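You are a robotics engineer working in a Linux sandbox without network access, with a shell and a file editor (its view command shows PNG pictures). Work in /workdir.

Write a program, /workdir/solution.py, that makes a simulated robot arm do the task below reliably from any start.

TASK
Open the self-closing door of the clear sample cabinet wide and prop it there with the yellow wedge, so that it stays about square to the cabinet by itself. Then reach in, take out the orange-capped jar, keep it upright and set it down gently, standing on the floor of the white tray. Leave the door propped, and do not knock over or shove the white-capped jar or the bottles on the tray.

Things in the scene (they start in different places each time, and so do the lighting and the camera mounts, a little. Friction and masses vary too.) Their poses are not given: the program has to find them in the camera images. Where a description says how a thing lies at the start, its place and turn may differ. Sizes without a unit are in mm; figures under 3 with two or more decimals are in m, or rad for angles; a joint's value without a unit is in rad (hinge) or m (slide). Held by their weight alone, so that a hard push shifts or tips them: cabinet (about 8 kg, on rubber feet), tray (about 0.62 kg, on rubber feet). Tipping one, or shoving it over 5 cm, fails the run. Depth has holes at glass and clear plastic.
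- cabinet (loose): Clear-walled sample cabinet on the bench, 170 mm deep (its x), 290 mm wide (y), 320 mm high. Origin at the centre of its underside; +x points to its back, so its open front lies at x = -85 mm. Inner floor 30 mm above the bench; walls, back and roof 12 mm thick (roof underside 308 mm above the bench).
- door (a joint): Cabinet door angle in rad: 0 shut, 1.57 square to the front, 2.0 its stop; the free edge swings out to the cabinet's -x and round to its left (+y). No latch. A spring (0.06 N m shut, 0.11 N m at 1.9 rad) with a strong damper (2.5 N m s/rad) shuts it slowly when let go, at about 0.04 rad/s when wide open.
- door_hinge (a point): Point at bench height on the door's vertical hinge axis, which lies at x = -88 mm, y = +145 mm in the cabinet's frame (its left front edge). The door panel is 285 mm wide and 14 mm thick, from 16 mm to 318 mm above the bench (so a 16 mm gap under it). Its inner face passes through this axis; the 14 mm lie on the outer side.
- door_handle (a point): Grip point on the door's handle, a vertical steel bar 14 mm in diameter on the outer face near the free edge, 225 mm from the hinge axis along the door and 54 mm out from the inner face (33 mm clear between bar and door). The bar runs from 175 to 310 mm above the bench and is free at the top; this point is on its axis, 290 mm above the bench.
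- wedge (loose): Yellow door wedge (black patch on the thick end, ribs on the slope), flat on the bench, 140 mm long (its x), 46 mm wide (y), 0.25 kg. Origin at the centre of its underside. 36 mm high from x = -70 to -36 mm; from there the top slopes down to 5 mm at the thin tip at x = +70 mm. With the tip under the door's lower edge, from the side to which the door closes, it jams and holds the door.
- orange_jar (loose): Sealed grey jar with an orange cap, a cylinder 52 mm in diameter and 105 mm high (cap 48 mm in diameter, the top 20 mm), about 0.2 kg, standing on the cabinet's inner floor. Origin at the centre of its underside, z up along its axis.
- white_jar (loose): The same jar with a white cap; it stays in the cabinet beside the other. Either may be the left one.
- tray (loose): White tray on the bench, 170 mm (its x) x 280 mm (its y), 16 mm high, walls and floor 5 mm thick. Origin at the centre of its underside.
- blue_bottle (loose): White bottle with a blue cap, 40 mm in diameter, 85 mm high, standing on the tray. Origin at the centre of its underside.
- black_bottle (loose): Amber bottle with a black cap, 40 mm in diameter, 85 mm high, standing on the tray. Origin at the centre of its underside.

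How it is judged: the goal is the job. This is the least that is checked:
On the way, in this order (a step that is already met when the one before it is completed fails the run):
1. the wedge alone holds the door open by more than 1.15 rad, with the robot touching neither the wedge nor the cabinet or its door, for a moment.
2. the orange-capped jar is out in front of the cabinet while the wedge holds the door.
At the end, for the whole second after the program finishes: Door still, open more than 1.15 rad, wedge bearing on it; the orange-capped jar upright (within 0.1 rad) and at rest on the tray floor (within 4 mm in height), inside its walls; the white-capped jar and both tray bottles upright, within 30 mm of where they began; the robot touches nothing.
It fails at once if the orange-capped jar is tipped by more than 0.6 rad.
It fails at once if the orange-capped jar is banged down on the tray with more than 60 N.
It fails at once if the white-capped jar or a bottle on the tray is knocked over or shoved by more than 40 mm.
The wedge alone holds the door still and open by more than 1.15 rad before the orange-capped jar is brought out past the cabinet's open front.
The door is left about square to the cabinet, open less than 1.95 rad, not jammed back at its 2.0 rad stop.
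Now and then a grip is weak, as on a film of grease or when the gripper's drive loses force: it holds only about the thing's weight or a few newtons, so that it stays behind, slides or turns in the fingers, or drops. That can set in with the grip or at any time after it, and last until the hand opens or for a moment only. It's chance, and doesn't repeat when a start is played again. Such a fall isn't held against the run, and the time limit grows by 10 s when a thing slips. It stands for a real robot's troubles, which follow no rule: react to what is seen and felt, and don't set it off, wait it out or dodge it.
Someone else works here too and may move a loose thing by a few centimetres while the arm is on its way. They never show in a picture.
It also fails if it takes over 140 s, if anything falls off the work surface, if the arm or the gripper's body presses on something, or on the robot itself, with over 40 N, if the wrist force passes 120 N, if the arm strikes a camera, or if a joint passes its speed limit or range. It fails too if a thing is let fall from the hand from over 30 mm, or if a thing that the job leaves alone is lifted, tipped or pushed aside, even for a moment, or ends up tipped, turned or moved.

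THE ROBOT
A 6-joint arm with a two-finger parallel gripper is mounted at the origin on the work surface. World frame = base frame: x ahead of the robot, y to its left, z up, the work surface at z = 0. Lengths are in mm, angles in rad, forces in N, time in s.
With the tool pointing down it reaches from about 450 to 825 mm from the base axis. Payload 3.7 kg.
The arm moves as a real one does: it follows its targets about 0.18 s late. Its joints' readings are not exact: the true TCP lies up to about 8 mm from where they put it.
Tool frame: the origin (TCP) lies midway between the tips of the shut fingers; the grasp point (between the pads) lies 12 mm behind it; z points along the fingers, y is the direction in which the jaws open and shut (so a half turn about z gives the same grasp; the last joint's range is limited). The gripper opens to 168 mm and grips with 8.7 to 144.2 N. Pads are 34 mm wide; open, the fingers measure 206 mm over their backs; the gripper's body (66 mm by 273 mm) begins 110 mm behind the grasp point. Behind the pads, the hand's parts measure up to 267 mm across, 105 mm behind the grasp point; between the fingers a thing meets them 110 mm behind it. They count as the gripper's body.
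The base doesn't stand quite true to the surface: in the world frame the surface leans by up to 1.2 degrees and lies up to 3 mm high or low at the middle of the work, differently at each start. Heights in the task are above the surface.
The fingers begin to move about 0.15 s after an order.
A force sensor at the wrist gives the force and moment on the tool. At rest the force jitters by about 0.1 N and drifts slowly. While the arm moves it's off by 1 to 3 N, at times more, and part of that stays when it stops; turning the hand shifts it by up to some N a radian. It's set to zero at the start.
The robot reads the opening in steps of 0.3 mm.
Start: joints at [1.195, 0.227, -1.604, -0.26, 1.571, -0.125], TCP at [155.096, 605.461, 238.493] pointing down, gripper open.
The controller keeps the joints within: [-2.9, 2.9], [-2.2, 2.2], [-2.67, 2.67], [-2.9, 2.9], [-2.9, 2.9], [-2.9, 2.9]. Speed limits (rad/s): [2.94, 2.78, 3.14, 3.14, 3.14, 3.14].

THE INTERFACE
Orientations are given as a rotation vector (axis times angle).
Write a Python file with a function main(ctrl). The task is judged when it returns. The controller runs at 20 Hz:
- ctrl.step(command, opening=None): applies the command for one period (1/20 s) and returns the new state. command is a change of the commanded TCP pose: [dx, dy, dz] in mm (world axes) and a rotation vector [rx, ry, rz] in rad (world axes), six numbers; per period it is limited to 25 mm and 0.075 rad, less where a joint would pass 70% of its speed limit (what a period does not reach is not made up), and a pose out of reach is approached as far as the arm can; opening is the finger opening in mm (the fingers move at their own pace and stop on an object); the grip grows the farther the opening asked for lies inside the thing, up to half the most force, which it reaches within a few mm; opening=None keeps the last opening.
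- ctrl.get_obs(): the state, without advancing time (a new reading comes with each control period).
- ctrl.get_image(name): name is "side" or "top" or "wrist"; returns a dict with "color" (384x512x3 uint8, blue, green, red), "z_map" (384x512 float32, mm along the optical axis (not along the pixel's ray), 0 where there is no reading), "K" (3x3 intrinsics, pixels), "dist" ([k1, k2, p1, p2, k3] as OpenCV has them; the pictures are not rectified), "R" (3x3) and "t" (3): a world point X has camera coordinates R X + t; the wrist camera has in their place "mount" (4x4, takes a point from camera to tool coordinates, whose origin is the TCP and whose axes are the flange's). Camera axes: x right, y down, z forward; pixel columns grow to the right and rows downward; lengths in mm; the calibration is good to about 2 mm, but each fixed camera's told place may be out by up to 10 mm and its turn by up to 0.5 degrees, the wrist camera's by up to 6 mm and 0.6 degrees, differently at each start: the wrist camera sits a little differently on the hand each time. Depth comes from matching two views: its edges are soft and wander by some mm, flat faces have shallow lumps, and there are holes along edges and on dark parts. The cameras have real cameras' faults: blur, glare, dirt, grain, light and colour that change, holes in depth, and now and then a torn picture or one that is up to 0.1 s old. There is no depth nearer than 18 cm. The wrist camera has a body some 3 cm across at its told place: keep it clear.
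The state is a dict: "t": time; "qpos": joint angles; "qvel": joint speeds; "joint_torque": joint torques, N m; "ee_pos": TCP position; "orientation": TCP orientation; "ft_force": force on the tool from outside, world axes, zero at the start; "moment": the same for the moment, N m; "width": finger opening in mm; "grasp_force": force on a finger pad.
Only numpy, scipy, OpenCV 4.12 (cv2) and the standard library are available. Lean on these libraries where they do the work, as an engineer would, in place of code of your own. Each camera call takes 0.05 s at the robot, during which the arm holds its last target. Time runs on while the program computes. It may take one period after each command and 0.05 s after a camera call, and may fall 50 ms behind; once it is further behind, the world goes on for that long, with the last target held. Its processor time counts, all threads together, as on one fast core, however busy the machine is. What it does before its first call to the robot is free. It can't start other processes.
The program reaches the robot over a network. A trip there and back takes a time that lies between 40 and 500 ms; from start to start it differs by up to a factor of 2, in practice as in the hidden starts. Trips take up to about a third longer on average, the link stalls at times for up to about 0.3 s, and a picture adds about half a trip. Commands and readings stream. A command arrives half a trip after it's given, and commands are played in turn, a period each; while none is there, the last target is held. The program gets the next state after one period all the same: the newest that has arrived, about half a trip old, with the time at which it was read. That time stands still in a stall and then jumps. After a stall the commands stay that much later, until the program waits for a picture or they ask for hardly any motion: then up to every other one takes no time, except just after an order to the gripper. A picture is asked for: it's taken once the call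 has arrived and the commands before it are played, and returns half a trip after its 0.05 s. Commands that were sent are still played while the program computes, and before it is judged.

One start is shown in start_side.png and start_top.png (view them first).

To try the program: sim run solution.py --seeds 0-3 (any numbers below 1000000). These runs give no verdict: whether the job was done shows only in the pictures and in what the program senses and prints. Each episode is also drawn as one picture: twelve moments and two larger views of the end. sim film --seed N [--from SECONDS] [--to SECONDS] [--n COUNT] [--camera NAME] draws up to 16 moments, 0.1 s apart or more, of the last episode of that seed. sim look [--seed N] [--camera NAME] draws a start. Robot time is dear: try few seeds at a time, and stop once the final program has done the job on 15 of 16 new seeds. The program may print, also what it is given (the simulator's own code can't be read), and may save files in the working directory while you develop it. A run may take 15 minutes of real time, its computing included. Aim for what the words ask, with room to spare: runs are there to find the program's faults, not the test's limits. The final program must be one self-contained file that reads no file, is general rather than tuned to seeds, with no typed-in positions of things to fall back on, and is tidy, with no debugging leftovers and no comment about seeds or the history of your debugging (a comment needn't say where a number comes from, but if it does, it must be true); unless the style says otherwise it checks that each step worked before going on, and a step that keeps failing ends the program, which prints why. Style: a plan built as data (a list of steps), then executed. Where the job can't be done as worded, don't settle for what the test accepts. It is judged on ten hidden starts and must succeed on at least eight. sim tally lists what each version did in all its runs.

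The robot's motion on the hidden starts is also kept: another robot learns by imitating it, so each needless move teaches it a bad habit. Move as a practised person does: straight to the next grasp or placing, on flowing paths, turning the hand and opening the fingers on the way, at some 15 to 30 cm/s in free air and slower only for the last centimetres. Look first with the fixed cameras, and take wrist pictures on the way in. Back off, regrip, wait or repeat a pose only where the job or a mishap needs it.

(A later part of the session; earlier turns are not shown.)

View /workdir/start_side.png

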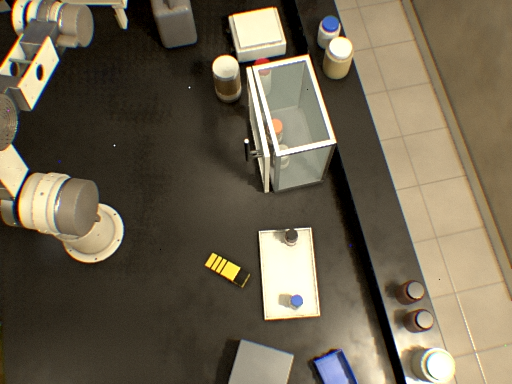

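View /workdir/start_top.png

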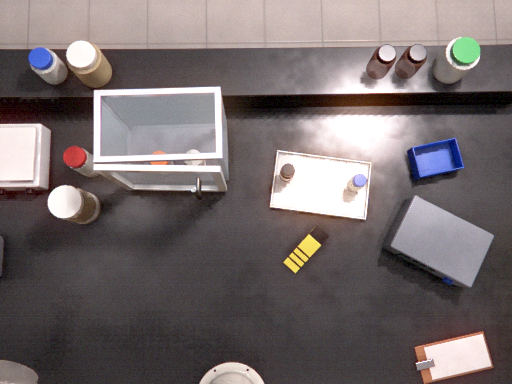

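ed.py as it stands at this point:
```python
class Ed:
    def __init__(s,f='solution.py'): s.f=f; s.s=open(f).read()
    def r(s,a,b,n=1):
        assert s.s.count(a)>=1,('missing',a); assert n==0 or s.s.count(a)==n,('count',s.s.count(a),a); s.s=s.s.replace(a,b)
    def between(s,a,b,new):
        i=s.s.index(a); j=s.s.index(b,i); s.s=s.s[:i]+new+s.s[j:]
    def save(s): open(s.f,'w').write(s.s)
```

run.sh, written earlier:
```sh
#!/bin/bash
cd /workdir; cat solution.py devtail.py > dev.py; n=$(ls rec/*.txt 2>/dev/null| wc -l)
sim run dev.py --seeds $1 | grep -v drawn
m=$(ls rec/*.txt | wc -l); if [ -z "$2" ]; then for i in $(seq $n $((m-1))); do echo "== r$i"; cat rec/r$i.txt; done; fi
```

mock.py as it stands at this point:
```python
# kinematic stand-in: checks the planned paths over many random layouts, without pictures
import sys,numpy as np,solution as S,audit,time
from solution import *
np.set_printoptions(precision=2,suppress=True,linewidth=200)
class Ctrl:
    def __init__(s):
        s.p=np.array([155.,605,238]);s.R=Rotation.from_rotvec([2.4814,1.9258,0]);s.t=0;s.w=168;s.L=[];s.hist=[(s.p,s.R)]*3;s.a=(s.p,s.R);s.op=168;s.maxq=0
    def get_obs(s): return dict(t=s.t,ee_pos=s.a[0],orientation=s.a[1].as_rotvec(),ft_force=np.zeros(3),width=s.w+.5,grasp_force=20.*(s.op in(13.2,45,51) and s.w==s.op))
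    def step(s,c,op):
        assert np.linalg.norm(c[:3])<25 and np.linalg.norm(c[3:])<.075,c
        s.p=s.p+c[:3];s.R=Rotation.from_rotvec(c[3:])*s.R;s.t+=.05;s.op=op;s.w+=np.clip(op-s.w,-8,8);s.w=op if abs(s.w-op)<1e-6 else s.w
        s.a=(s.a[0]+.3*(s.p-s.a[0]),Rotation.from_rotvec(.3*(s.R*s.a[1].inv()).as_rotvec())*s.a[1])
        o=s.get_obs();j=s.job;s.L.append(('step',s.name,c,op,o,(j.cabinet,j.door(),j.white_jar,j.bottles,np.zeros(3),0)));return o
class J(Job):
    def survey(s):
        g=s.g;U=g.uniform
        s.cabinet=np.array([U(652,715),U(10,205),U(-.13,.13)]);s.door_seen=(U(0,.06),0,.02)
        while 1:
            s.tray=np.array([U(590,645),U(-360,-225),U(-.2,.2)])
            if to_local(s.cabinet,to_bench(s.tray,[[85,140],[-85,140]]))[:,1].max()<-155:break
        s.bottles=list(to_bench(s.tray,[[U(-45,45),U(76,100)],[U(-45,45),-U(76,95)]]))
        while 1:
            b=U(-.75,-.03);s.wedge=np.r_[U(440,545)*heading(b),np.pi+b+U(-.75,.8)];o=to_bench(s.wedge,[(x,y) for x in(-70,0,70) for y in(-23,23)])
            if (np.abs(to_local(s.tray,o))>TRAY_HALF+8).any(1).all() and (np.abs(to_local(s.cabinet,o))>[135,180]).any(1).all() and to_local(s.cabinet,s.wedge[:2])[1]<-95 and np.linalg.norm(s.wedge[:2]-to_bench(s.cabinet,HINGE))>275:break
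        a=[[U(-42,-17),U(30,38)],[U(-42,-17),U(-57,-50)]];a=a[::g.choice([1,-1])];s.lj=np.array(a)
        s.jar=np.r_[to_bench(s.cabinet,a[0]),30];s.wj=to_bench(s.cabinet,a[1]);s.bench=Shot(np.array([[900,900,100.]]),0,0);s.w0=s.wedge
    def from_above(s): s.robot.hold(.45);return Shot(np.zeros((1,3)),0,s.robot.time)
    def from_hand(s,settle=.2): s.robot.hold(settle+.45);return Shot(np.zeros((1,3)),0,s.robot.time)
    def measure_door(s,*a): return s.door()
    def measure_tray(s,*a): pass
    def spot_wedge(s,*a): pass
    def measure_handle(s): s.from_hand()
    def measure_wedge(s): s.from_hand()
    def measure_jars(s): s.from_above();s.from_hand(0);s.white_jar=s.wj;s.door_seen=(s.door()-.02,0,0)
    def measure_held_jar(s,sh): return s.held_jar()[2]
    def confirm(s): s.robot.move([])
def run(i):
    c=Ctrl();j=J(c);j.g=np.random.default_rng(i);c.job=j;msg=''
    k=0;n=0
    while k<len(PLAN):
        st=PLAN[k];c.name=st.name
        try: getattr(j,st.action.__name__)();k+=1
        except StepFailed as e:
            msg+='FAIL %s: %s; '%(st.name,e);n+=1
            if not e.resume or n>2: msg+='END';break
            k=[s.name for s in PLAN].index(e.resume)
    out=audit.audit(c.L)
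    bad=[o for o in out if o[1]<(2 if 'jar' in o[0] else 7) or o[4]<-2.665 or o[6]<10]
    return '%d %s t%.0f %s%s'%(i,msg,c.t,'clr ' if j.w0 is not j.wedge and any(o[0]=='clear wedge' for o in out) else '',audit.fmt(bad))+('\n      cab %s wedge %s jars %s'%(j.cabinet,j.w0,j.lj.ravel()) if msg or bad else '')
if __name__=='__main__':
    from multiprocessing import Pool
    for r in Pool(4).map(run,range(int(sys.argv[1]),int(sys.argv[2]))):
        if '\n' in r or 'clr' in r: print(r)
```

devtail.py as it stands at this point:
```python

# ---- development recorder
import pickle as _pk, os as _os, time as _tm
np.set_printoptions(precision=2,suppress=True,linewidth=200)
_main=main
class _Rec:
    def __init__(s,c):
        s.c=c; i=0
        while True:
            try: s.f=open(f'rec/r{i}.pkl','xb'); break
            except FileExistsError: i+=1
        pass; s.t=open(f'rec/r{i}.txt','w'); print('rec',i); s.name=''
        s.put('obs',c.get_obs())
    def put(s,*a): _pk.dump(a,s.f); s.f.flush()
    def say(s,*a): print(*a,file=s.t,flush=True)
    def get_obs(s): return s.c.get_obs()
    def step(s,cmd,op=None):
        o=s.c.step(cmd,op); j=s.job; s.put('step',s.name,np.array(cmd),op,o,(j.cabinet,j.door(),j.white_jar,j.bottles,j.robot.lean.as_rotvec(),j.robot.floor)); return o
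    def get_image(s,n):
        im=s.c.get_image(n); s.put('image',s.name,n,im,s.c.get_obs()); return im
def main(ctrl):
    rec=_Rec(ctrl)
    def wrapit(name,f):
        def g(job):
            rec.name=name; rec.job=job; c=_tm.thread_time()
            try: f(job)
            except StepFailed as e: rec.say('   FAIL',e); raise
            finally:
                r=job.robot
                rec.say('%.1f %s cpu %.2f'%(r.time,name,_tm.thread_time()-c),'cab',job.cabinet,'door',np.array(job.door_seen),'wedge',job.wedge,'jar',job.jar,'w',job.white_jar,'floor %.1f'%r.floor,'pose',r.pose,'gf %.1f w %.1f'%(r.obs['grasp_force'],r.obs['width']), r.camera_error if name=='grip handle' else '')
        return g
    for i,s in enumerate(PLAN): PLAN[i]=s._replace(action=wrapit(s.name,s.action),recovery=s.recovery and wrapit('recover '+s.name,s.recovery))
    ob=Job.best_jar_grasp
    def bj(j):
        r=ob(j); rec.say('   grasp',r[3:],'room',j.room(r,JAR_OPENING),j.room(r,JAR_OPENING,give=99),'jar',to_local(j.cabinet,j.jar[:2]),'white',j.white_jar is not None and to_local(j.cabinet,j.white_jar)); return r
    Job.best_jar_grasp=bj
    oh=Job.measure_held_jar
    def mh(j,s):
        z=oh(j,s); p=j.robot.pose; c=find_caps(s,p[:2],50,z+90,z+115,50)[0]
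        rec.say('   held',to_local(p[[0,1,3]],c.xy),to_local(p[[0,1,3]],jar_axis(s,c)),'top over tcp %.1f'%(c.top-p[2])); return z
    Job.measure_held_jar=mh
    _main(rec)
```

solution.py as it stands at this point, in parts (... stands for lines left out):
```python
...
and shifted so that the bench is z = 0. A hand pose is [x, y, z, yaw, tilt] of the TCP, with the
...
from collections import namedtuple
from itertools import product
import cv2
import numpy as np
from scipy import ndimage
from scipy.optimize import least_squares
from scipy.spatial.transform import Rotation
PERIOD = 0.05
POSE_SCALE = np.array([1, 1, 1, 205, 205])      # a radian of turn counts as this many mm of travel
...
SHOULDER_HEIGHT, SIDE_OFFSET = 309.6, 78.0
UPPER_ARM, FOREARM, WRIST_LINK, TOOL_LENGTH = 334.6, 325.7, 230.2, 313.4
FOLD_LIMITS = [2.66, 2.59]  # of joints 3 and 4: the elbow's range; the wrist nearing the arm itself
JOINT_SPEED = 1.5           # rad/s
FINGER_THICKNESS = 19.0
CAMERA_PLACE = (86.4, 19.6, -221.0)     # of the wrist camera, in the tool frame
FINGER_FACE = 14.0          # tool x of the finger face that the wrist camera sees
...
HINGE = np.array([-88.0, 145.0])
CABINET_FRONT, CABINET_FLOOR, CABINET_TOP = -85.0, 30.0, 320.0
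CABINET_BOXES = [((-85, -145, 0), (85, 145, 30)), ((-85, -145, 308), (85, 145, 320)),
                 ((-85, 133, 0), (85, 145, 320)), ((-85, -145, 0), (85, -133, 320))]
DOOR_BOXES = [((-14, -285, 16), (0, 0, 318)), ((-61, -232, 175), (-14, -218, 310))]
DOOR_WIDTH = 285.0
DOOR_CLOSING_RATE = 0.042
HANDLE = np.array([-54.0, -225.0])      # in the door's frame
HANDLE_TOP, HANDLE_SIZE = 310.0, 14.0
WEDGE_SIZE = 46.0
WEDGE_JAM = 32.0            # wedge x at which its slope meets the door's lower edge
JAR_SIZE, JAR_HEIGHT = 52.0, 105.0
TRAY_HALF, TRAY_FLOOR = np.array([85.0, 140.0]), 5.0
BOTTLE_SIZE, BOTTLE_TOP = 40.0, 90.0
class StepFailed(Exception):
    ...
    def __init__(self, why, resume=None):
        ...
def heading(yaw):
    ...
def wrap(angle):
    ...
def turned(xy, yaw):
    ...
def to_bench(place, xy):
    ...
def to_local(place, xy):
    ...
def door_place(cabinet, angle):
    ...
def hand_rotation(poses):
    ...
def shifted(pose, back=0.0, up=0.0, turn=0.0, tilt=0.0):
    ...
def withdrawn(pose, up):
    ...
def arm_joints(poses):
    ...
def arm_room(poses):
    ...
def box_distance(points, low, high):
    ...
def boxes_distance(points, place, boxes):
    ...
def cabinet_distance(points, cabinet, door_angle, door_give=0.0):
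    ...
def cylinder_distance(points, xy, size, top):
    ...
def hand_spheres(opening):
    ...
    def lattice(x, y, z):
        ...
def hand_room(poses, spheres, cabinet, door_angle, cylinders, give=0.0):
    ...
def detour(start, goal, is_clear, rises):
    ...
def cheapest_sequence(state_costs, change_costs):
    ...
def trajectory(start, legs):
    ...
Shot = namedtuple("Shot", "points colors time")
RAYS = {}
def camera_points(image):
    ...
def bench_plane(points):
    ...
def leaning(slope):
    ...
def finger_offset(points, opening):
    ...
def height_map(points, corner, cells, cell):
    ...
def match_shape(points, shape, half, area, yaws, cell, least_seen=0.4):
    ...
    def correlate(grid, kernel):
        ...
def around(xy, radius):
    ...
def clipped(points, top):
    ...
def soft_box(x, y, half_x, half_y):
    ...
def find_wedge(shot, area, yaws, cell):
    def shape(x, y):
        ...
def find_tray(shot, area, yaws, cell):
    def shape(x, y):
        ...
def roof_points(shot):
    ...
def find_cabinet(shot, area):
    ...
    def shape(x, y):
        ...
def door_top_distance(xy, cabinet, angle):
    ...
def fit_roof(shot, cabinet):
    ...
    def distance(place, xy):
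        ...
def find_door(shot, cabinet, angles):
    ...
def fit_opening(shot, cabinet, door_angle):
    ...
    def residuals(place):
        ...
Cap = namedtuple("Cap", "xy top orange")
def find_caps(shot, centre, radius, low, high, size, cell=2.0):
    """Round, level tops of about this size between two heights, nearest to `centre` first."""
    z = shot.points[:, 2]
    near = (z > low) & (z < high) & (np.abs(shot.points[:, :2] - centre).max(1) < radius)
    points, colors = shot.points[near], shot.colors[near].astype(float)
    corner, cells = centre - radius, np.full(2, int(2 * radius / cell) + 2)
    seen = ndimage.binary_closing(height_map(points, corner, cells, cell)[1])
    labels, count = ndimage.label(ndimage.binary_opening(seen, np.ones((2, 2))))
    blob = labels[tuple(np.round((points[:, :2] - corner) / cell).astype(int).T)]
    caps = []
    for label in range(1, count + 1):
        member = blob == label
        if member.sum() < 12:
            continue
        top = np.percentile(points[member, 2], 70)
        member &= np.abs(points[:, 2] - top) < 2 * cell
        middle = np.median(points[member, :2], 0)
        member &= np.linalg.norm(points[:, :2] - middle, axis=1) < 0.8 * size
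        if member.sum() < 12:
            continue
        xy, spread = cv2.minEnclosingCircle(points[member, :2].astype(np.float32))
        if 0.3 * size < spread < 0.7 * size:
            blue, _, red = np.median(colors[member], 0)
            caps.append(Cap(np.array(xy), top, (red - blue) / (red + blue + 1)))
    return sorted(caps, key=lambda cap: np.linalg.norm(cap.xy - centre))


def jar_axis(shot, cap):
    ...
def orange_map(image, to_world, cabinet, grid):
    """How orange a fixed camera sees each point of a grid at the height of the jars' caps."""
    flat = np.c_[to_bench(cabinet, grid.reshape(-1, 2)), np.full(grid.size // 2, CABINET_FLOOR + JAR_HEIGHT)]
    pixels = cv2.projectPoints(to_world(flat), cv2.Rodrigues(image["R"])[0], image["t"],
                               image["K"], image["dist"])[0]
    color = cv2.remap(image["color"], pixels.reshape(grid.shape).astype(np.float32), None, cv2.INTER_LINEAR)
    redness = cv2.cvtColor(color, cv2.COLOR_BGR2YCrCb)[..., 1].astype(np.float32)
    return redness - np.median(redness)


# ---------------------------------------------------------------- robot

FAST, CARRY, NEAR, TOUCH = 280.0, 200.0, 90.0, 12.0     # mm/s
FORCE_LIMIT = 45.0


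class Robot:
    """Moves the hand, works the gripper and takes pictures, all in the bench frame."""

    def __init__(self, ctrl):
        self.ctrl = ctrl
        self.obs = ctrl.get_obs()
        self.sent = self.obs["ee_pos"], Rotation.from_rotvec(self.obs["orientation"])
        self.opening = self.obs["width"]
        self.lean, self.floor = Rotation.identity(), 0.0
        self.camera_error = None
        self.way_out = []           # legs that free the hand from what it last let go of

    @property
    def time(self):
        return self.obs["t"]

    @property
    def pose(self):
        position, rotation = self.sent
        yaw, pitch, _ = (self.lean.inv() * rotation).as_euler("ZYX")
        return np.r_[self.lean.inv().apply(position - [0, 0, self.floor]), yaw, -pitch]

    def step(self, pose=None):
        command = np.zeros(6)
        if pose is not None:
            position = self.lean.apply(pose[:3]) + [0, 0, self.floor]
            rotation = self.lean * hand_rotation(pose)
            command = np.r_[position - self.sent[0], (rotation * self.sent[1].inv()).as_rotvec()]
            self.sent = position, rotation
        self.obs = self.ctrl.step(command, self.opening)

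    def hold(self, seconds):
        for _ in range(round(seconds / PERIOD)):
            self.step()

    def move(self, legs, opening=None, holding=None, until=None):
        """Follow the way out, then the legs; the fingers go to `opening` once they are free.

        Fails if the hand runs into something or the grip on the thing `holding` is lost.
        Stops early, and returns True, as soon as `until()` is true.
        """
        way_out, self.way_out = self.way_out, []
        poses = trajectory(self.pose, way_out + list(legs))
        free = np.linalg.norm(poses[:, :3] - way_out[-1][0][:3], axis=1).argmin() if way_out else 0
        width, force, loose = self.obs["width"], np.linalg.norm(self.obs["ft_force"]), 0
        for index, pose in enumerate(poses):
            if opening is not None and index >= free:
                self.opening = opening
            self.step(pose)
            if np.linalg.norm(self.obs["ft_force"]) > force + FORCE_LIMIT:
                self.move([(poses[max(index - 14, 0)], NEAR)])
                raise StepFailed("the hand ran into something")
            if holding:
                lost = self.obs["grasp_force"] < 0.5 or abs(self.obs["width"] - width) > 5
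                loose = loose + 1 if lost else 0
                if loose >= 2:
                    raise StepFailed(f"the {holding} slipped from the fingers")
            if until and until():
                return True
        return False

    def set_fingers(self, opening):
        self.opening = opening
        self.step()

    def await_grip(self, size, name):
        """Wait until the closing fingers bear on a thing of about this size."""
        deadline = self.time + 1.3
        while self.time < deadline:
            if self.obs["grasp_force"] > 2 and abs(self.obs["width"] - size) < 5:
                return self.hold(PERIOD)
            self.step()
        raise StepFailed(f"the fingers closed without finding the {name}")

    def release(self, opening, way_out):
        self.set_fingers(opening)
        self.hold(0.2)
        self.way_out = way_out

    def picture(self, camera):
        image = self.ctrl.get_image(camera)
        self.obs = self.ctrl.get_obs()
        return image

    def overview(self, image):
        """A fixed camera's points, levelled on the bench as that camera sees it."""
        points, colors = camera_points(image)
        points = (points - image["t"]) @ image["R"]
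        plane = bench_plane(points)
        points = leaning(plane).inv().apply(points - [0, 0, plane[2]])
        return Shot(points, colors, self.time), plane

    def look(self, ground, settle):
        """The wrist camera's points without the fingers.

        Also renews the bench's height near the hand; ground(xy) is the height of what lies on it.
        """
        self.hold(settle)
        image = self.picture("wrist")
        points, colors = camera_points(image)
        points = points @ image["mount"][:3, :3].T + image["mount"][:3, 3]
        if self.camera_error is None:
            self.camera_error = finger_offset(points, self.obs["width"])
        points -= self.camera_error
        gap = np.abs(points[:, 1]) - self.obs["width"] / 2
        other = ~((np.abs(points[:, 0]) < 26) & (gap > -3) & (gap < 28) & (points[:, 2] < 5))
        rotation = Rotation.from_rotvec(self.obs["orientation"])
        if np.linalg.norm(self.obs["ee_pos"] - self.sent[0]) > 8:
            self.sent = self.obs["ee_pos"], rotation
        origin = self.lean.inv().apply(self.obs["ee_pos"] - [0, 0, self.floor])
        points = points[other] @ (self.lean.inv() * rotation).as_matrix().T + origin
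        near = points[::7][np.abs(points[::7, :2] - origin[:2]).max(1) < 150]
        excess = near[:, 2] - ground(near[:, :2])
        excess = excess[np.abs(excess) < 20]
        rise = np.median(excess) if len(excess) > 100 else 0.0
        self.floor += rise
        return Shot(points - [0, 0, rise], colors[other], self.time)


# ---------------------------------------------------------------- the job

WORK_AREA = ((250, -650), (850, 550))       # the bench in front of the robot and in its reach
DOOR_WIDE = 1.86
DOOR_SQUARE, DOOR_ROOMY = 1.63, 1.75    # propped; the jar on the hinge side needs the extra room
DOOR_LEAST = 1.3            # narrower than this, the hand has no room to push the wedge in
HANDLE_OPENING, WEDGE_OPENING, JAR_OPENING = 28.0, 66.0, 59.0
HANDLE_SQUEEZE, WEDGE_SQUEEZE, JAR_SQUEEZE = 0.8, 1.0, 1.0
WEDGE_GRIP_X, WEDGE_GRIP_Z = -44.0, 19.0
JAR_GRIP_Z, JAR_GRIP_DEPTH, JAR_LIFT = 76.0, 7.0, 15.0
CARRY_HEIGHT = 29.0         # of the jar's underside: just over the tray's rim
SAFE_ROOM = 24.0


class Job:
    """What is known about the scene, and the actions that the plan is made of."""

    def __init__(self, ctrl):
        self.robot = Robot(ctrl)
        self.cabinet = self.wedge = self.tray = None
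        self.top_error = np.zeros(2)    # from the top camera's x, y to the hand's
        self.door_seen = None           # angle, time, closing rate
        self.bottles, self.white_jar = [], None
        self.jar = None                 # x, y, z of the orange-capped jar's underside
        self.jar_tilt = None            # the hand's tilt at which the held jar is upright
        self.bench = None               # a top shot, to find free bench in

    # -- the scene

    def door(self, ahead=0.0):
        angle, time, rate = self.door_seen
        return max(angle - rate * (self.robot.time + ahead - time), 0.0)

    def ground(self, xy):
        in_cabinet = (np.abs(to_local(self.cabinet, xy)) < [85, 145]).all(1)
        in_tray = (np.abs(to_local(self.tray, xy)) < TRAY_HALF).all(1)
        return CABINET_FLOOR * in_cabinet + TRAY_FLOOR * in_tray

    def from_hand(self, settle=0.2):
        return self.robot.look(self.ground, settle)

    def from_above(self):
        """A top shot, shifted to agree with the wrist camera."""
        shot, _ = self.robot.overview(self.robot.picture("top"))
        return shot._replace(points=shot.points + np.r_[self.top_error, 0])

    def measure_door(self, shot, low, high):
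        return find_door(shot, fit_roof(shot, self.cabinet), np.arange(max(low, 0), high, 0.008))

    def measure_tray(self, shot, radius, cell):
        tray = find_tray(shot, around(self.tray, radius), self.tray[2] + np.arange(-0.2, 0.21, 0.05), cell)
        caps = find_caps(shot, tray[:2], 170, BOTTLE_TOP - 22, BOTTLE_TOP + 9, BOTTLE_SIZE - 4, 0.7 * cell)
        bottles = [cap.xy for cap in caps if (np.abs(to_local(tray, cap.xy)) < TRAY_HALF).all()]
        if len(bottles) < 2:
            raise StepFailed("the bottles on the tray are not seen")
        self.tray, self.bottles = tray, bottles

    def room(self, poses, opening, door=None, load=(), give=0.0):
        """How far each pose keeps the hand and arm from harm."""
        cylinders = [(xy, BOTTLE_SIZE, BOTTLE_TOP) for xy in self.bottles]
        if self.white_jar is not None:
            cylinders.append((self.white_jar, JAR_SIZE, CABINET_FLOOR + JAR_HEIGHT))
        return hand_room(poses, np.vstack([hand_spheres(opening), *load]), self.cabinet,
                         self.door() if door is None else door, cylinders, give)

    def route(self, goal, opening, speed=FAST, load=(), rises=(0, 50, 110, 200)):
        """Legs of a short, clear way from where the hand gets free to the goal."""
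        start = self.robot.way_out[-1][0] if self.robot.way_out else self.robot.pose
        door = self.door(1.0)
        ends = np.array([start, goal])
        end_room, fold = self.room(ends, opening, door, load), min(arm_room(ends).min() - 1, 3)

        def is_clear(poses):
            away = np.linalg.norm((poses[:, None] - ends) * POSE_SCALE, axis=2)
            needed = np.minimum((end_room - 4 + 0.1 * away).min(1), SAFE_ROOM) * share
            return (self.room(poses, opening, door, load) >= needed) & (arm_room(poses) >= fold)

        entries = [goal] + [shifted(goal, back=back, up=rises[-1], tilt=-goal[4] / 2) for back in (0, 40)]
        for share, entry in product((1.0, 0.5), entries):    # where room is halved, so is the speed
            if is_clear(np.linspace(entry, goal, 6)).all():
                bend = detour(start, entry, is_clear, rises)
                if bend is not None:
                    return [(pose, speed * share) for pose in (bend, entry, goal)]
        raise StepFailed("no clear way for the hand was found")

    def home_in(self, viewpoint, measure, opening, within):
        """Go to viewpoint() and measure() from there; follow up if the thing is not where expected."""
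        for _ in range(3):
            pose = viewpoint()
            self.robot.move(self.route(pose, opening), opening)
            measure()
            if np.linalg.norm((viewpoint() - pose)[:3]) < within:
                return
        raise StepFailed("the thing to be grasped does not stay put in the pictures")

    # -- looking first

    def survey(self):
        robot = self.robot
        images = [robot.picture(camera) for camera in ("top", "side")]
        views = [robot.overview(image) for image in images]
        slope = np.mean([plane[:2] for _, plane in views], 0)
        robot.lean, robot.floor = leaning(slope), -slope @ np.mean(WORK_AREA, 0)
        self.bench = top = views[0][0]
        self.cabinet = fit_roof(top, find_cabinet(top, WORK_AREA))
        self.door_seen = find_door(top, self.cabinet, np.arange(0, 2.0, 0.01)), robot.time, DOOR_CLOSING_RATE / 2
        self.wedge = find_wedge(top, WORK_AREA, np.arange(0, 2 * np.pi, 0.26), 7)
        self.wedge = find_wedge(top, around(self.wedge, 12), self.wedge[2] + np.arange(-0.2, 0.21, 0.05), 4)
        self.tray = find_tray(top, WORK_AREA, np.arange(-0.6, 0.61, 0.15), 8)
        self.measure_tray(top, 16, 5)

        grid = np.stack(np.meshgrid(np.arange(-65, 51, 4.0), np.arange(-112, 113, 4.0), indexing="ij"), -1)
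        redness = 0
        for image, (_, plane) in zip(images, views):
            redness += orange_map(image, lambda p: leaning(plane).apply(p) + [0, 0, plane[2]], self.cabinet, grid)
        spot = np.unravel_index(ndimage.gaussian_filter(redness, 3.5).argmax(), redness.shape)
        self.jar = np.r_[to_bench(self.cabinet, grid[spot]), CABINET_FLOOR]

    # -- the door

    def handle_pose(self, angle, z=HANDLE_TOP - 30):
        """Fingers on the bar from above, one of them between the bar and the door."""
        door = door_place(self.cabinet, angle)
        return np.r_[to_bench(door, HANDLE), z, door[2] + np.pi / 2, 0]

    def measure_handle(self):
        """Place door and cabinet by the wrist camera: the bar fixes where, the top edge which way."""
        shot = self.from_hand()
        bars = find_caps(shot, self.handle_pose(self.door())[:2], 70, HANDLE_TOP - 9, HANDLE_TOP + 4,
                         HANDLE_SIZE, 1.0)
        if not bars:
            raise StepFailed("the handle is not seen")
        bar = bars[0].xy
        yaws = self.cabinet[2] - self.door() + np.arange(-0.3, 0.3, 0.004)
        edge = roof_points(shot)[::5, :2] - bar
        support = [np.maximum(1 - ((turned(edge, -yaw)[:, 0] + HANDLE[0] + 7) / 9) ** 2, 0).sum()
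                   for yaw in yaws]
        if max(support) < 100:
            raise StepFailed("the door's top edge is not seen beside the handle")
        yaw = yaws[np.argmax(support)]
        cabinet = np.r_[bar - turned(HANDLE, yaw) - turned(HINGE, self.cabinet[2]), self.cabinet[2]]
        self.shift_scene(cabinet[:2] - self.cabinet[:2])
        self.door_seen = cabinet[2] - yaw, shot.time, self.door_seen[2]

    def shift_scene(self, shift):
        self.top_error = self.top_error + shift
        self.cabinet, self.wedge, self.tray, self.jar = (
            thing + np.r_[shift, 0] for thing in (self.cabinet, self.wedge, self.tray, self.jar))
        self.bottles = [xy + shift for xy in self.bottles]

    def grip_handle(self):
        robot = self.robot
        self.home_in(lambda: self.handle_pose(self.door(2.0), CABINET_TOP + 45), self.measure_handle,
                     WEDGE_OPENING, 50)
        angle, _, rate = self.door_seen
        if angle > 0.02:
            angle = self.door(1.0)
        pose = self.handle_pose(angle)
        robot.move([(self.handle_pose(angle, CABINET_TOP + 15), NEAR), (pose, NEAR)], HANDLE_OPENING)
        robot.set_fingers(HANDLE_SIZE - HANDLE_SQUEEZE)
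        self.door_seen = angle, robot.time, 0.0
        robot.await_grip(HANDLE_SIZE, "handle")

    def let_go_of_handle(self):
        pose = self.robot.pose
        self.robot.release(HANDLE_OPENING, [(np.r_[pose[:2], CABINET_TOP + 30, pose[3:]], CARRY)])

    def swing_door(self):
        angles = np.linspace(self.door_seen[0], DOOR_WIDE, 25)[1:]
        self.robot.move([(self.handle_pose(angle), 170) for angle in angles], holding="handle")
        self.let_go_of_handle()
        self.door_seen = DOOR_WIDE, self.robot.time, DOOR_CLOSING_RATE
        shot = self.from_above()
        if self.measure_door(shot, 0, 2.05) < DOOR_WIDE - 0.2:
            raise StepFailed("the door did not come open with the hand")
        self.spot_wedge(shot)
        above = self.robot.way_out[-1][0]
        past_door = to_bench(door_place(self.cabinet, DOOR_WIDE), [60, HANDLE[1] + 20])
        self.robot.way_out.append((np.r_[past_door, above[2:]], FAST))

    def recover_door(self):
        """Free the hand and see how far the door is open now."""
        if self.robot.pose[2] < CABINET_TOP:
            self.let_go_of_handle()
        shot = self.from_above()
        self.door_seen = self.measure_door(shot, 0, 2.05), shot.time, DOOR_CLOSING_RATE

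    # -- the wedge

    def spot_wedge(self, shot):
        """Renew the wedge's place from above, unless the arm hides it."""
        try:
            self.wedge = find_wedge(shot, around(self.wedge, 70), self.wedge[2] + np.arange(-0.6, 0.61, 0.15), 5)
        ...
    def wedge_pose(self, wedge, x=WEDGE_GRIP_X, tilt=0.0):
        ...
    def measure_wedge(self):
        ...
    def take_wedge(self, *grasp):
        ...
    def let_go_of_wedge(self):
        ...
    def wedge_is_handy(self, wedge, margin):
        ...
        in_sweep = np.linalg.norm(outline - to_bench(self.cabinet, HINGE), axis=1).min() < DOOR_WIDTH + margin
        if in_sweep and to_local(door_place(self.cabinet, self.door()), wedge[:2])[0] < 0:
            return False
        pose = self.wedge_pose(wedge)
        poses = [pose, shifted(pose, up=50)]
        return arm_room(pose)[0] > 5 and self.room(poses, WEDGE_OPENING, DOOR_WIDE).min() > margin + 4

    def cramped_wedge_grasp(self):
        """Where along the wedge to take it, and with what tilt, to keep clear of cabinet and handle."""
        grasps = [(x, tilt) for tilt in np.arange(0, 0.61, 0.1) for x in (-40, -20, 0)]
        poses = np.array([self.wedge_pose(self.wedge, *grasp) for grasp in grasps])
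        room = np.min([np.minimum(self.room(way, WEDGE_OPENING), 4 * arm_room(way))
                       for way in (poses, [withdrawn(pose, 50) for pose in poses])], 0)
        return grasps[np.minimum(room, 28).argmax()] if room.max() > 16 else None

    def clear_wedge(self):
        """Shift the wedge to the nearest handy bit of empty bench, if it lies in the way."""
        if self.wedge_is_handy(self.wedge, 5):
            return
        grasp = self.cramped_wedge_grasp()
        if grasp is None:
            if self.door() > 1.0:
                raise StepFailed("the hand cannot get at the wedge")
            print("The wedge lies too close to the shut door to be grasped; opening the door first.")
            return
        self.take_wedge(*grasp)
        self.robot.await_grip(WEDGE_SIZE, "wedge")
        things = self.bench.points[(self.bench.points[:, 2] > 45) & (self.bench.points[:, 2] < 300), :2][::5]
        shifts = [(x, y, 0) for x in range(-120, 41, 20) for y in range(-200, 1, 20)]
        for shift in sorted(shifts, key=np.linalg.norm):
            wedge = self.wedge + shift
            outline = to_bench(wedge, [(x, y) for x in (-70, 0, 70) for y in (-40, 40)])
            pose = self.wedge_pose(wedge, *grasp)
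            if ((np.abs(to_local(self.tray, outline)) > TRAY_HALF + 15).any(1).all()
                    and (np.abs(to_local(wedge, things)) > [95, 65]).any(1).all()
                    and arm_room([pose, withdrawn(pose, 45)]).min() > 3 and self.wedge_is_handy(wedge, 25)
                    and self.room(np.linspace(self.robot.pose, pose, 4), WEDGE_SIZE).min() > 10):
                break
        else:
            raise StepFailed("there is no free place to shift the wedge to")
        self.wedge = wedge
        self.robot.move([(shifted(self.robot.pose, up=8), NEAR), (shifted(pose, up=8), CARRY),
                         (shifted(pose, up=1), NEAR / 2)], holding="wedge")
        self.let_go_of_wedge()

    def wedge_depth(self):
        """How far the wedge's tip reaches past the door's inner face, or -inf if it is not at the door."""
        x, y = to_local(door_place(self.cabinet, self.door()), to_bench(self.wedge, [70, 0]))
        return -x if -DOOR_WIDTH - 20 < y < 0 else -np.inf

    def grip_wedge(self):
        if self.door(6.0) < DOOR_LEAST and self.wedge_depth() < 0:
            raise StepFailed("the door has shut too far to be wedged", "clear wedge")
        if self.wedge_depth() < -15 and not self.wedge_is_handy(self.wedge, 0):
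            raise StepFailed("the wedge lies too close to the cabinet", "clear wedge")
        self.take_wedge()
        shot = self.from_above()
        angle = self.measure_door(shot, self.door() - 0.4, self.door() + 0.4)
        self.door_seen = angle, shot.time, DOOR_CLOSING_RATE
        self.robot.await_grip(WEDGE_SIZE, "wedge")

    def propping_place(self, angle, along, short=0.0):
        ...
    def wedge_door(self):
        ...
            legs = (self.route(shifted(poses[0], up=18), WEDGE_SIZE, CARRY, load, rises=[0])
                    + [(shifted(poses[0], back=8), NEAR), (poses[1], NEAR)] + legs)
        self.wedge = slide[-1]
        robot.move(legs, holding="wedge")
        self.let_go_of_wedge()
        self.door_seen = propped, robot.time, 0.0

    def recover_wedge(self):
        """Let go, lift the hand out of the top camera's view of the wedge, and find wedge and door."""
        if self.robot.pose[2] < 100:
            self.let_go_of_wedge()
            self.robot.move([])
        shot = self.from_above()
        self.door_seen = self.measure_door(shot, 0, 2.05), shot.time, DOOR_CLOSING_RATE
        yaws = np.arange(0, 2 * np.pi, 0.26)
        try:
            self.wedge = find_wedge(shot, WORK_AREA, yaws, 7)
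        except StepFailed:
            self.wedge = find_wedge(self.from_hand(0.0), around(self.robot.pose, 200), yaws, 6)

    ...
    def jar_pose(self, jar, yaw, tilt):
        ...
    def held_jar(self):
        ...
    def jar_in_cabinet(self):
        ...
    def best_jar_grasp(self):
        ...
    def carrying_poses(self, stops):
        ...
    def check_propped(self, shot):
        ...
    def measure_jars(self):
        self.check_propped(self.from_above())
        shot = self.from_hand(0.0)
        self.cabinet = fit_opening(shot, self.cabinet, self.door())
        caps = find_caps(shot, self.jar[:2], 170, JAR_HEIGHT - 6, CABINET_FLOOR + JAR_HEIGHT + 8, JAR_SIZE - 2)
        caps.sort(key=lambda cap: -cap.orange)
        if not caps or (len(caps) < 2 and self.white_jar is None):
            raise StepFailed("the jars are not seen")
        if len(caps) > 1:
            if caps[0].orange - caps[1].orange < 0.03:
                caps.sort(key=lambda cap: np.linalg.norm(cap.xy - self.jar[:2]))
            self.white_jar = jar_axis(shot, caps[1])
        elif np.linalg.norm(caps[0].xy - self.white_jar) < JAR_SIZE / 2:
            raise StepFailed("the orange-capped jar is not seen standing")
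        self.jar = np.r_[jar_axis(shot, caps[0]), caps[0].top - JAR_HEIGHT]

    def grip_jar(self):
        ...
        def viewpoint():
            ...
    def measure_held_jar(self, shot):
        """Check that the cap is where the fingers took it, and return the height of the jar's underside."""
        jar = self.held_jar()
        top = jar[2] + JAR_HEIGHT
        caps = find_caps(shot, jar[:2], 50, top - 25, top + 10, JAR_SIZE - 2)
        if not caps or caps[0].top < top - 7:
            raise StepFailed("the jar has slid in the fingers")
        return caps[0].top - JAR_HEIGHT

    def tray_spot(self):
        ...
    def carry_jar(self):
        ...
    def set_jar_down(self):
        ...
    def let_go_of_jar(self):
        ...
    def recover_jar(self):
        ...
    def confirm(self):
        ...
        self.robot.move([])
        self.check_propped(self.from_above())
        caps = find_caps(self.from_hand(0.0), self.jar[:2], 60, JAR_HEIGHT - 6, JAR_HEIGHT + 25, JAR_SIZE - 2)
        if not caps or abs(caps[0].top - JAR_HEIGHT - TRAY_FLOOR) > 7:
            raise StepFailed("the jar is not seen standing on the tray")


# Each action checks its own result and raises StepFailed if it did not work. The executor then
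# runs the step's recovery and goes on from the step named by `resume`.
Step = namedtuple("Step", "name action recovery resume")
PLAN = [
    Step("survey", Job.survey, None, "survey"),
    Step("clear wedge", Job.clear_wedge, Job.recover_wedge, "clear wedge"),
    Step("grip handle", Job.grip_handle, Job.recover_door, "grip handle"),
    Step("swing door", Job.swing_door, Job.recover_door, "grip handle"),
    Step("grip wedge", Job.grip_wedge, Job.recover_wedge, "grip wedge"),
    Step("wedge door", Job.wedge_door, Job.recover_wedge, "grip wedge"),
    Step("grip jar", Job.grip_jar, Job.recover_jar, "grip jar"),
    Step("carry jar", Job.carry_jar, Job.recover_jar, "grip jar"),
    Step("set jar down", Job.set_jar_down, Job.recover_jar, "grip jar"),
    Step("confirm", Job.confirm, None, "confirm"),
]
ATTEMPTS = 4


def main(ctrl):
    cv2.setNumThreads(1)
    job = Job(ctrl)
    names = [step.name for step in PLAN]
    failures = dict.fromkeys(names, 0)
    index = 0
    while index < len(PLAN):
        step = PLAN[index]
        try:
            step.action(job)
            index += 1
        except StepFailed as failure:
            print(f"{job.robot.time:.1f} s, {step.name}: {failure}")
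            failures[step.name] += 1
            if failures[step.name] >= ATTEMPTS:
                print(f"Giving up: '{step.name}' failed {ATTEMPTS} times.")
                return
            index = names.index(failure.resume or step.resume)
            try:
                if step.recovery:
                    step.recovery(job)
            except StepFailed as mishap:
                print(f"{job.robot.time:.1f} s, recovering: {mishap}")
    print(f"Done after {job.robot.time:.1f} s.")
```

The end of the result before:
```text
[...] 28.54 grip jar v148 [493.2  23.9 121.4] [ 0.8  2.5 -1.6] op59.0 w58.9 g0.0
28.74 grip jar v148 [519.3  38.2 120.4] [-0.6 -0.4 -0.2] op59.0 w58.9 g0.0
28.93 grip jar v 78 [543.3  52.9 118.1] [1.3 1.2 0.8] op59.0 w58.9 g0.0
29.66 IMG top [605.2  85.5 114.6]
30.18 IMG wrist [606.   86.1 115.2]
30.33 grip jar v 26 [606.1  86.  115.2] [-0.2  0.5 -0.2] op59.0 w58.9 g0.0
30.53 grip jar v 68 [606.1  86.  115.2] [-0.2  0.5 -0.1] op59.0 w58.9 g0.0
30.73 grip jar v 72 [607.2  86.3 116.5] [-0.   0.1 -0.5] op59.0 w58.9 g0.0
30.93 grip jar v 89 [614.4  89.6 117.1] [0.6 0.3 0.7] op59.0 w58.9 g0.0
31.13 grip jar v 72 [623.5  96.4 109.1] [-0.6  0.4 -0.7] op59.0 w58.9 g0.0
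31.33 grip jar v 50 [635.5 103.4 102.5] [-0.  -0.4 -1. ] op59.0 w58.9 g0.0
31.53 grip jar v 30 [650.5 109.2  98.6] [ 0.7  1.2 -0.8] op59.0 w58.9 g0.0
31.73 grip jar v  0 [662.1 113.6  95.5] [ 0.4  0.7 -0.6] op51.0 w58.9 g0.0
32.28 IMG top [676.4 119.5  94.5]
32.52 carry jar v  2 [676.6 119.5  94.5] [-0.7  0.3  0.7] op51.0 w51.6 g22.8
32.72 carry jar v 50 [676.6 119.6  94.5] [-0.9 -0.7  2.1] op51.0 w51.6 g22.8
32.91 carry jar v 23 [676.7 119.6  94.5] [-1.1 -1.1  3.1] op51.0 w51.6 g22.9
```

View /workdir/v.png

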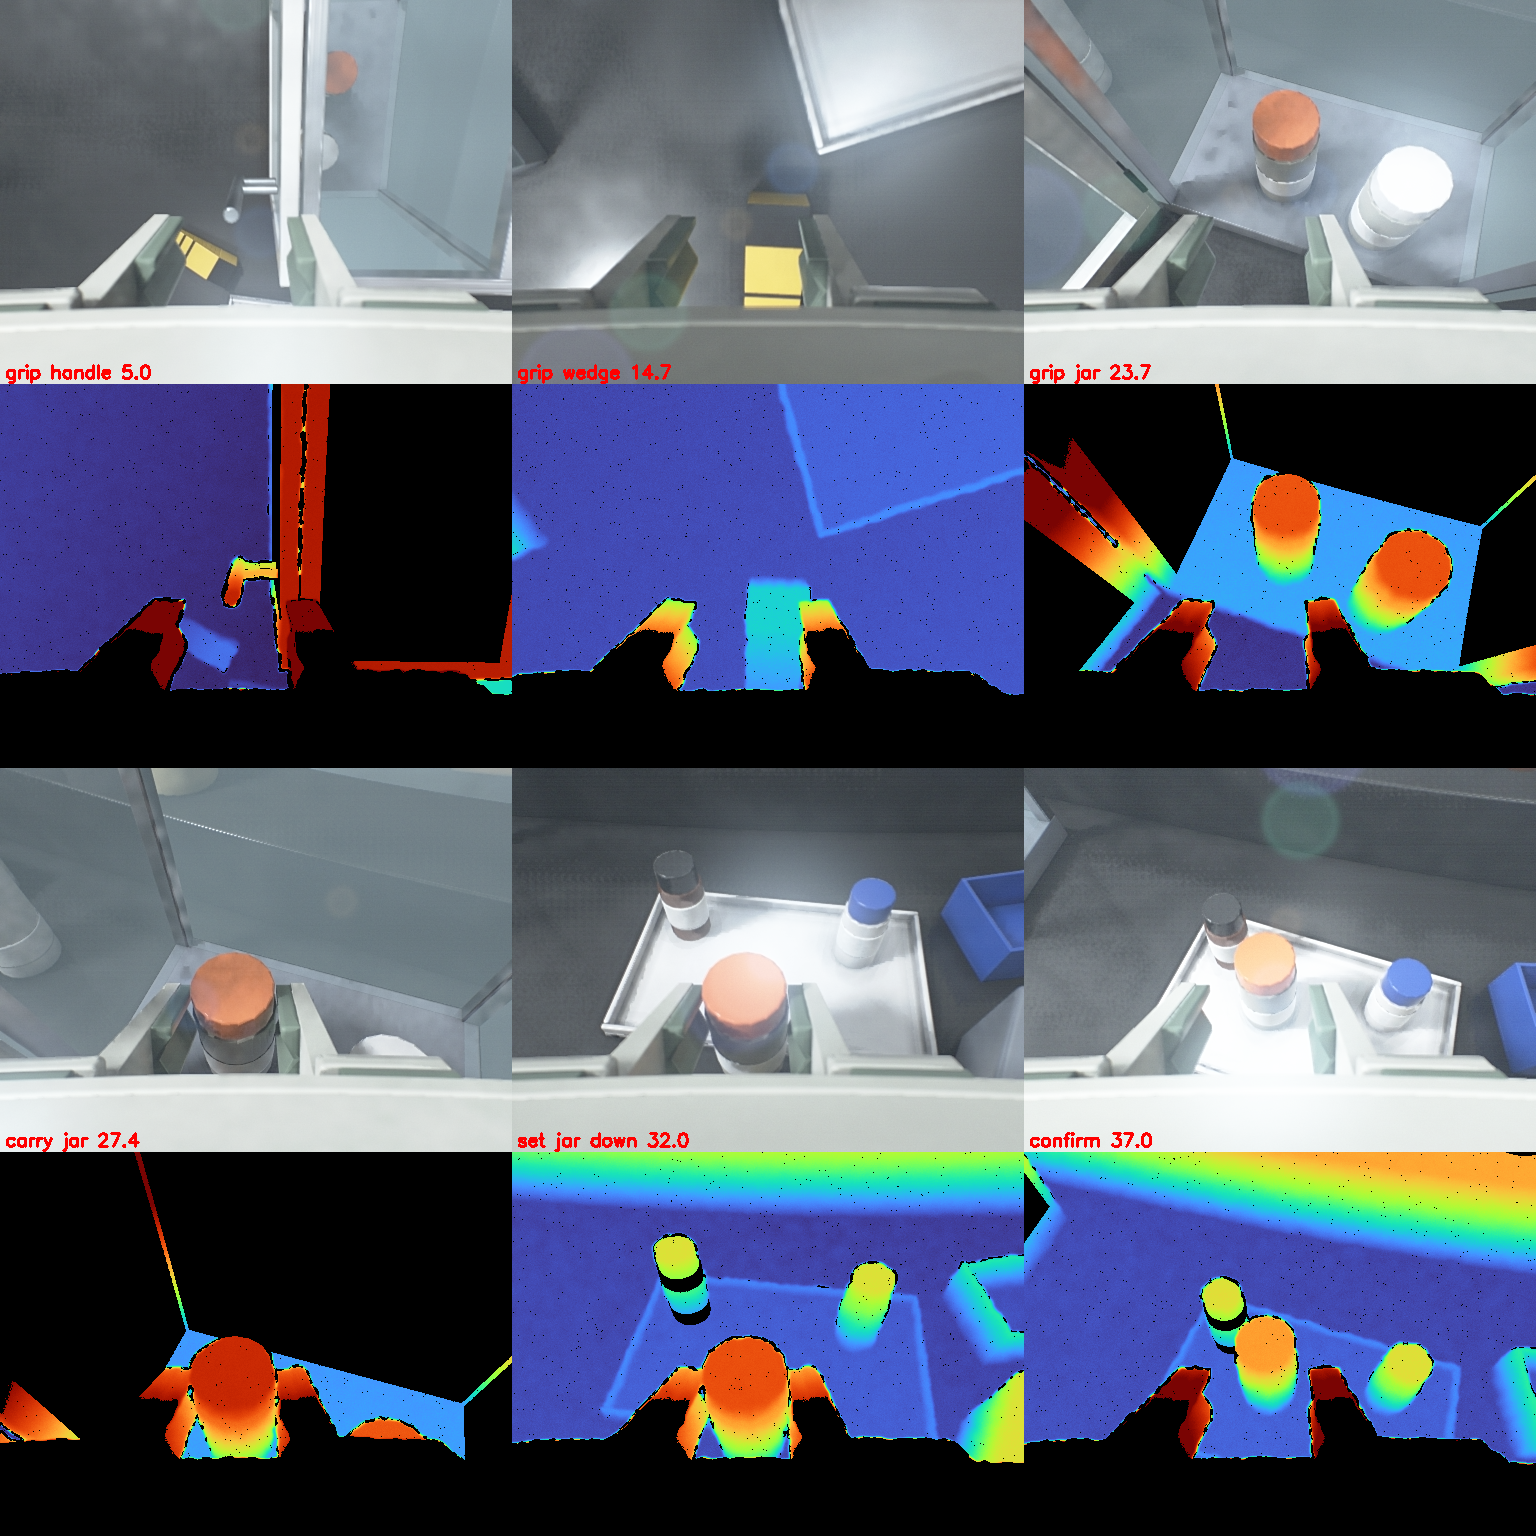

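```bash
cd /workdir; python3 - <<'E'
from ed import Ed
e=Ed()
e.r("""        if 0.3 * size < spread < 0.7 * size:""","""        filled = height_map(points[member], corner, cells, cell)[1].sum() * cell ** 2
        if spread < 0.7 * size and filled > 0.35 * np.pi * size ** 2 / 4:""")
e.r("BOTTLE_SIZE - 4, 0.7 * cell)","BOTTLE_SIZE - 4, cell)")
e.r("""        self.tray, self.bottles = tray, bottles
""","""        self.tray, self.bottles = tray, bottles
""")
e.r("""        caps.sort(key=lambda cap: -cap.orange)
""","""        caps = [cap for cap in caps if abs(cap.top - JAR_HEIGHT - self.ground(cap.xy[None])[0]) < 7]
        caps.sort(key=lambda cap: -cap.orange)
""")
e.r("caps[0].top < top - 7","caps[0].top < top - 4")
e.r("= 0.8, 1.0, 1.0","= 0.8, 0.75, 1.0")
e.between("    def recover_door(","    # -- the wedge",'''    def door_is_wide(self):
        return self.door() > DOOR_WIDE - 0.12

    def recover_door(self):
        """Free the hand and see how far the door is open now."""
        robot = self.robot
        if robot.opening < HANDLE_SIZE:
            x, y = to_local(door_place(self.cabinet, 0), robot.reached)
            angle = np.arctan2(-x, -y) - np.arctan2(*-HANDLE)
            self.door_seen = angle, robot.time, DOOR_CLOSING_RATE
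        if robot.pose[2] < CABINET_TOP and robot.pose[2] > HANDLE_TOP - 40:
            self.let_go_of_handle()
        shot = self.from_above()
        self.door_seen = self.measure_door(shot, 0, self.door() + 0.3), shot.time, DOOR_CLOSING_RATE

''')
e.r('''    def step(self, pose=None):''','''    @property
    def reached(self):
        """Where the TCP last was, in x and y; it trails the commanded pose."""
        return self.lean.inv().apply(self.obs["ee_pos"] - [0, 0, self.floor])[:2]

    def step(self, pose=None):''')
e.r("if robot.pose[2] < CABINET_TOP and robot.pose[2] > HANDLE_TOP - 40:","if HANDLE_TOP - 40 < robot.pose[2] < CABINET_TOP:")
e.between("    def grip_wedge(","    def recover_wedge",'''    def wedge_slide(self, delay):
        """Wedge places from just short of the door, as it will stand after `delay`, to propping it."""
        propped = DOOR_ROOMY if to_local(self.cabinet, self.jar[:2])[1] > -10 else DOOR_SQUARE
        found, met = min(self.door(delay), propped), min(self.door(delay + 0.8), propped)
        for along in (200, 190, 180, 170, 160):
            places = [self.propping_place(found, along, short=70 - WEDGE_JAM + 20)]
            places += [self.propping_place(angle, along) for angle in np.linspace(met, propped, 5)]
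            poses = [self.wedge_pose(place) for place in places]
            if arm_room(poses).min() > 6:
                break
        if self.wedge_depth() < -15 and self.room(poses[0], WEDGE_SIZE, found)[0] < 15:
            raise StepFailed("the door has shut too far to be wedged", "clear wedge")
        return places, propped

    def grip_wedge(self):
        self.wedge_slide(delay=6.5)
        if self.wedge_depth() < -15 and not self.wedge_is_handy(self.wedge, 0):
            raise StepFailed("the wedge lies too close to the cabinet", "clear wedge")
        self.take_wedge()
        shot = self.from_above()
        angle = self.measure_door(shot, self.door() - 0.4, self.door() + 0.4)
        self.door_seen = angle, shot.time, DOOR_CLOSING_RATE
        self.robot.await_grip(WEDGE_SIZE, "wedge")

    def propping_place(self, angle, along, short=0.0):
        """The wedge jammed under the door at this angle and distance from the hinge, or short of it."""
        door = door_place(self.cabinet, angle)
        return np.r_[to_bench(door, [WEDGE_JAM + short, -along]), door[2] + np.pi]

    def wedge_door(self):
        """Bring the wedge's tip under the door and push on until the door stands square."""
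        robot = self.robot
        places, propped = self.wedge_slide(delay=2.2)
        poses = [shifted(self.wedge_pose(place), up=2.5) for place in places]
        legs = [(pose, 65) for pose in poses[2:]]
        if self.wedge_depth() < -15:
            corners = [[-114, y, 12, 5] for y in (-23, 23)] + [[26, y, 10, 10] for y in (-16, 16)]
            robot.way_out = [(shifted(robot.pose, up=24), NEAR)]
            legs = (self.route(shifted(poses[0], up=17), WEDGE_SIZE, CARRY, corners, rises=[0])
                    + [(shifted(poses[0], back=8), NEAR), (poses[1], NEAR)] + legs)
        robot.move(legs, holding="wedge")
        self.let_go_of_wedge()
        self.wedge, self.door_seen = places[-1], (propped, robot.time, 0.0)

''')
e.r("DOOR_LEAST = 1.3            # narrower than this, the hand has no room to push the wedge in\n","")
e.r("""        if self.wedge_is_handy(self.wedge, 5):
            return
""","")
e.r('''    def cramped_wedge_grasp(''','''    def wedge_is_clear(self):
        return self.wedge_is_handy(self.wedge, 5)

    def cramped_wedge_grasp(''')
e.r("to the nearest handy bit of empty bench, if it lies in the way.","to the nearest handy bit of empty bench.")
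e.between("# Each action checks","ATTEMPTS = 4",'''# Each action checks its own result and raises StepFailed if it did not work. The executor then
# runs the step's recovery and goes on from the step named by `resume`.
Step = namedtuple("Step", "name action recovery resume skip_if", defaults=[None])
PLAN = [
    Step("survey", Job.survey, None, "survey"),
    Step("clear wedge", Job.clear_wedge, Job.recover_wedge, "clear wedge", skip_if=Job.wedge_is_clear),
    Step("grip handle", Job.grip_handle, Job.recover_door, "grip handle", skip_if=Job.door_is_wide),
    Step("swing door", Job.swing_door, Job.recover_door, "grip handle", skip_if=Job.door_is_wide),
    Step("grip wedge", Job.grip_wedge, Job.recover_wedge, "grip wedge"),
    Step("wedge door", Job.wedge_door, Job.recover_wedge, "grip wedge"),
    Step("grip jar", Job.grip_jar, Job.recover_jar, "grip jar"),
    Step("carry jar", Job.carry_jar, Job.recover_jar, "grip jar"),
    Step("set jar down", Job.set_jar_down, Job.recover_jar, "grip jar"),
    Step("confirm", Job.confirm, None, "confirm"),
]
''')
e.r("            step.action(job)\n","            if not (step.skip_if and step.skip_if(job)):\n                step.action(job)\n")
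e.r("    def move(self, legs, opening=None, holding=None, until=None):","    def move(self, legs, opening=None, holding=None):")
e.r("        Stops early, and returns True, as soon as `until()` is true.\n","")
e.r("""            if until and until():
                return True
        return False
""","")
e.save()
e=Ed('mock.py');e.r("try: getattr(j,st.action.__name__)();k+=1","try: (st.skip_if and st.skip_if(j)) or getattr(j,st.action.__name__)();k+=1");e.r("13.2,45,51","13.2,45.25,51");e.save()
e=Ed('devtail.py')
e.r("'cab',job.cabinet,'door',np.array(job.door_seen),'wedge',job.wedge,'jar',job.jar,'w',job.white_jar,'floor %.1f'%r.floor,'pose',r.pose,'gf %.1f w %.1f'%(r.obs['grasp_force'],r.obs['width']), r.camera_error if name=='grip handle' else '')",
"'door',np.array(job.door_seen),*(('cab',job.cabinet) if name in('survey','grip handle','grip jar') else ()),*(('wedge',job.wedge) if 'wedge' in name or name=='survey' else ()),*(('jar',job.jar,np.round(job.bottles).ravel()) if 'jar' in name else ()),'gf %.1f'%r.obs['grasp_force'], r.camera_error if name=='grip handle' else '')")
e.save()
E
sed -i 's/^m=.*/m=$(ls rec\/*.txt | wc -l); if [ -z "$2" ]; then for i in $(seq $n $((m-1))); do echo "== r$i"; cat rec\/r$i.txt; done; fi; python3 audit.py $(seq $n $((m-1)))/' run.sh
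./run.sh 1-6 q; grep -hE "grasp|FAIL" rec/r{7..12}.txt
```

```text
seed 1: ran (38.05 s, 0.93 s of it while the program computed)
  peaks (forces smoothed over 0.04 s; joint_speed as a share of its limit): {'wrist_N': 17.37, 'joint_speed': 0.51}
  printed:
    rec 9
    Done after 36.5 s.
seed 2: ran (38.79 s, 0.9 s of it while the program computed)
  peaks (forces smoothed over 0.04 s; joint_speed as a share of its limit): {'wrist_N': 21.58, 'joint_speed': 0.48}; upsets: ['wedge was moved 19 mm at 14.1 s']
  printed:
    rec 8
    Done after 37.3 s.
seed 3: ran (35.36 s, 1.13 s of it while the program computed)
  peaks (forces smoothed over 0.04 s; joint_speed as a share of its limit): {'wrist_N': 31.25, 'joint_speed': 0.52}; upsets: ['wedge was moved 25 mm at 12.7 s']
  printed:
    rec 10
    Done after 33.9 s.
seed 4: ran (39.57 s, 0.89 s of it while the program computed)
  peaks (forces smoothed over 0.04 s; joint_speed as a share of its limit): {'wrist_N': 24.66, 'joint_speed': 0.48}
  printed:
    rec 7
    Done after 38.1 s.
seed 5: ran (34.5 s, 0.97 s of it while the program computed)
  peaks (forces smoothed over 0.04 s; joint_speed as a share of its limit): {'wrist_N': 25.32, 'joint_speed': 0.56}
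  printed:
    rec 11
    Done after 33.1 s.
seed 6: ran (35.63 s, 0.73 s of it while the program computed)
  peaks (forces smoothed over 0.04 s; joint_speed as a share of its limit): {'wrist_N': 40.93, 'joint_speed': 0.46}
  printed:
    rec 12
    Done after 34.2 s.
6 run
r7 grip handle r6@6.3 F9 | swing door r99@7.1 F26 | grip wedge r17@12.0 F4 | wedge door r22@17.9 F8 | grip jar r3@26.0 F8 | carry jar r8@27.2 F6 q3 -2.61 q4 -2.59 s12 | set jar down r21@35.5 F3 | confirm r16@36.5 F4
r8 grip handle r9@6.4 F5 | swing door r99@7.3 F22 | grip wedge r18@12.2 F4 | wedge door r37@21.0 F8 | grip jar r12@26.0 F9 | carry jar r13@27.8 F6 q4 -2.56 s19 | set jar down r19@35.0 F3 q4 -2.51 s27 | confirm r14@35.6 F5
r9 grip handle r9@6.6 F4 | swing door r99@7.5 F18 | grip wedge r17@12.4 F4 | wedge door r36@21.0 F8 | grip jar r5@25.8 F7 | carry jar r10@29.5 F6 q4 -2.55 s20 | set jar down r18@34.2 F4 q4 -2.52 s25 | confirm r12@34.8 F9
r10 grip handle r7@5.9 F6 | swing door r99@6.7 F32 | grip wedge r17@11.2 F4 | wedge door r35@19.5 F18 q3 -2.61 | grip jar r9@23.6 F14 | carry jar r11@25.3 F4 q3 -2.61 q4 -2.57 s16 | set jar down r26@31.7 F9 q4 -2.53 s24 | confirm r21@32.6 F12
r11 grip handle r10@5.5 F3 | swing door r99@6.5 F25 | grip wedge r15@10.9 F3 | wedge door r31@17.1 F10 | grip jar r6@23.1 F9 q4 -2.50 s29 | carry jar r7@25.6 F5 q4 -2.56 s17 | set jar down r13@31.3 F4 | confirm r8@31.7 F2
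r12 grip handle r7@6.0 F3 | swing door r99@6.9 F25 | grip wedge r14@11.3 F4 | wedge door r10@19.1 F43 q3 -2.62 | grip jar r-3@23.7 F42 q3 -2.65 | carry jar r1@25.8 F6 q3 -2.66 q4 -2.52 s25 | set jar down r15@31.8 F3 | confirm r9@33.0 F5
   grasp [-0.41  0.82] room [8.8] [15.88] jar [-20.92 -56.31] white [-26.76  32.52]
   grasp [-0.4   0.74] room [13.21] [13.21] jar [-34.47 -55.79] white [-26.39  35.11]
   grasp [-0.29  0.78] room [8.79] [11.74] jar [-24.85 -53.25] white [-19.55  32.29]
   grasp [-0.25  0.78] room [10.94] [11.04] jar [-24.01 -59.43] white [-39.17  33.78]
   grasp [0.23 0.86] room [6.68] [11.15] jar [-40.77  35.38] white [-40.22 -49.94]
   grasp [0.36 0.82] room [1.78] [4.63] jar [-22.1   33.86] white [-21.44 -49.95]
```

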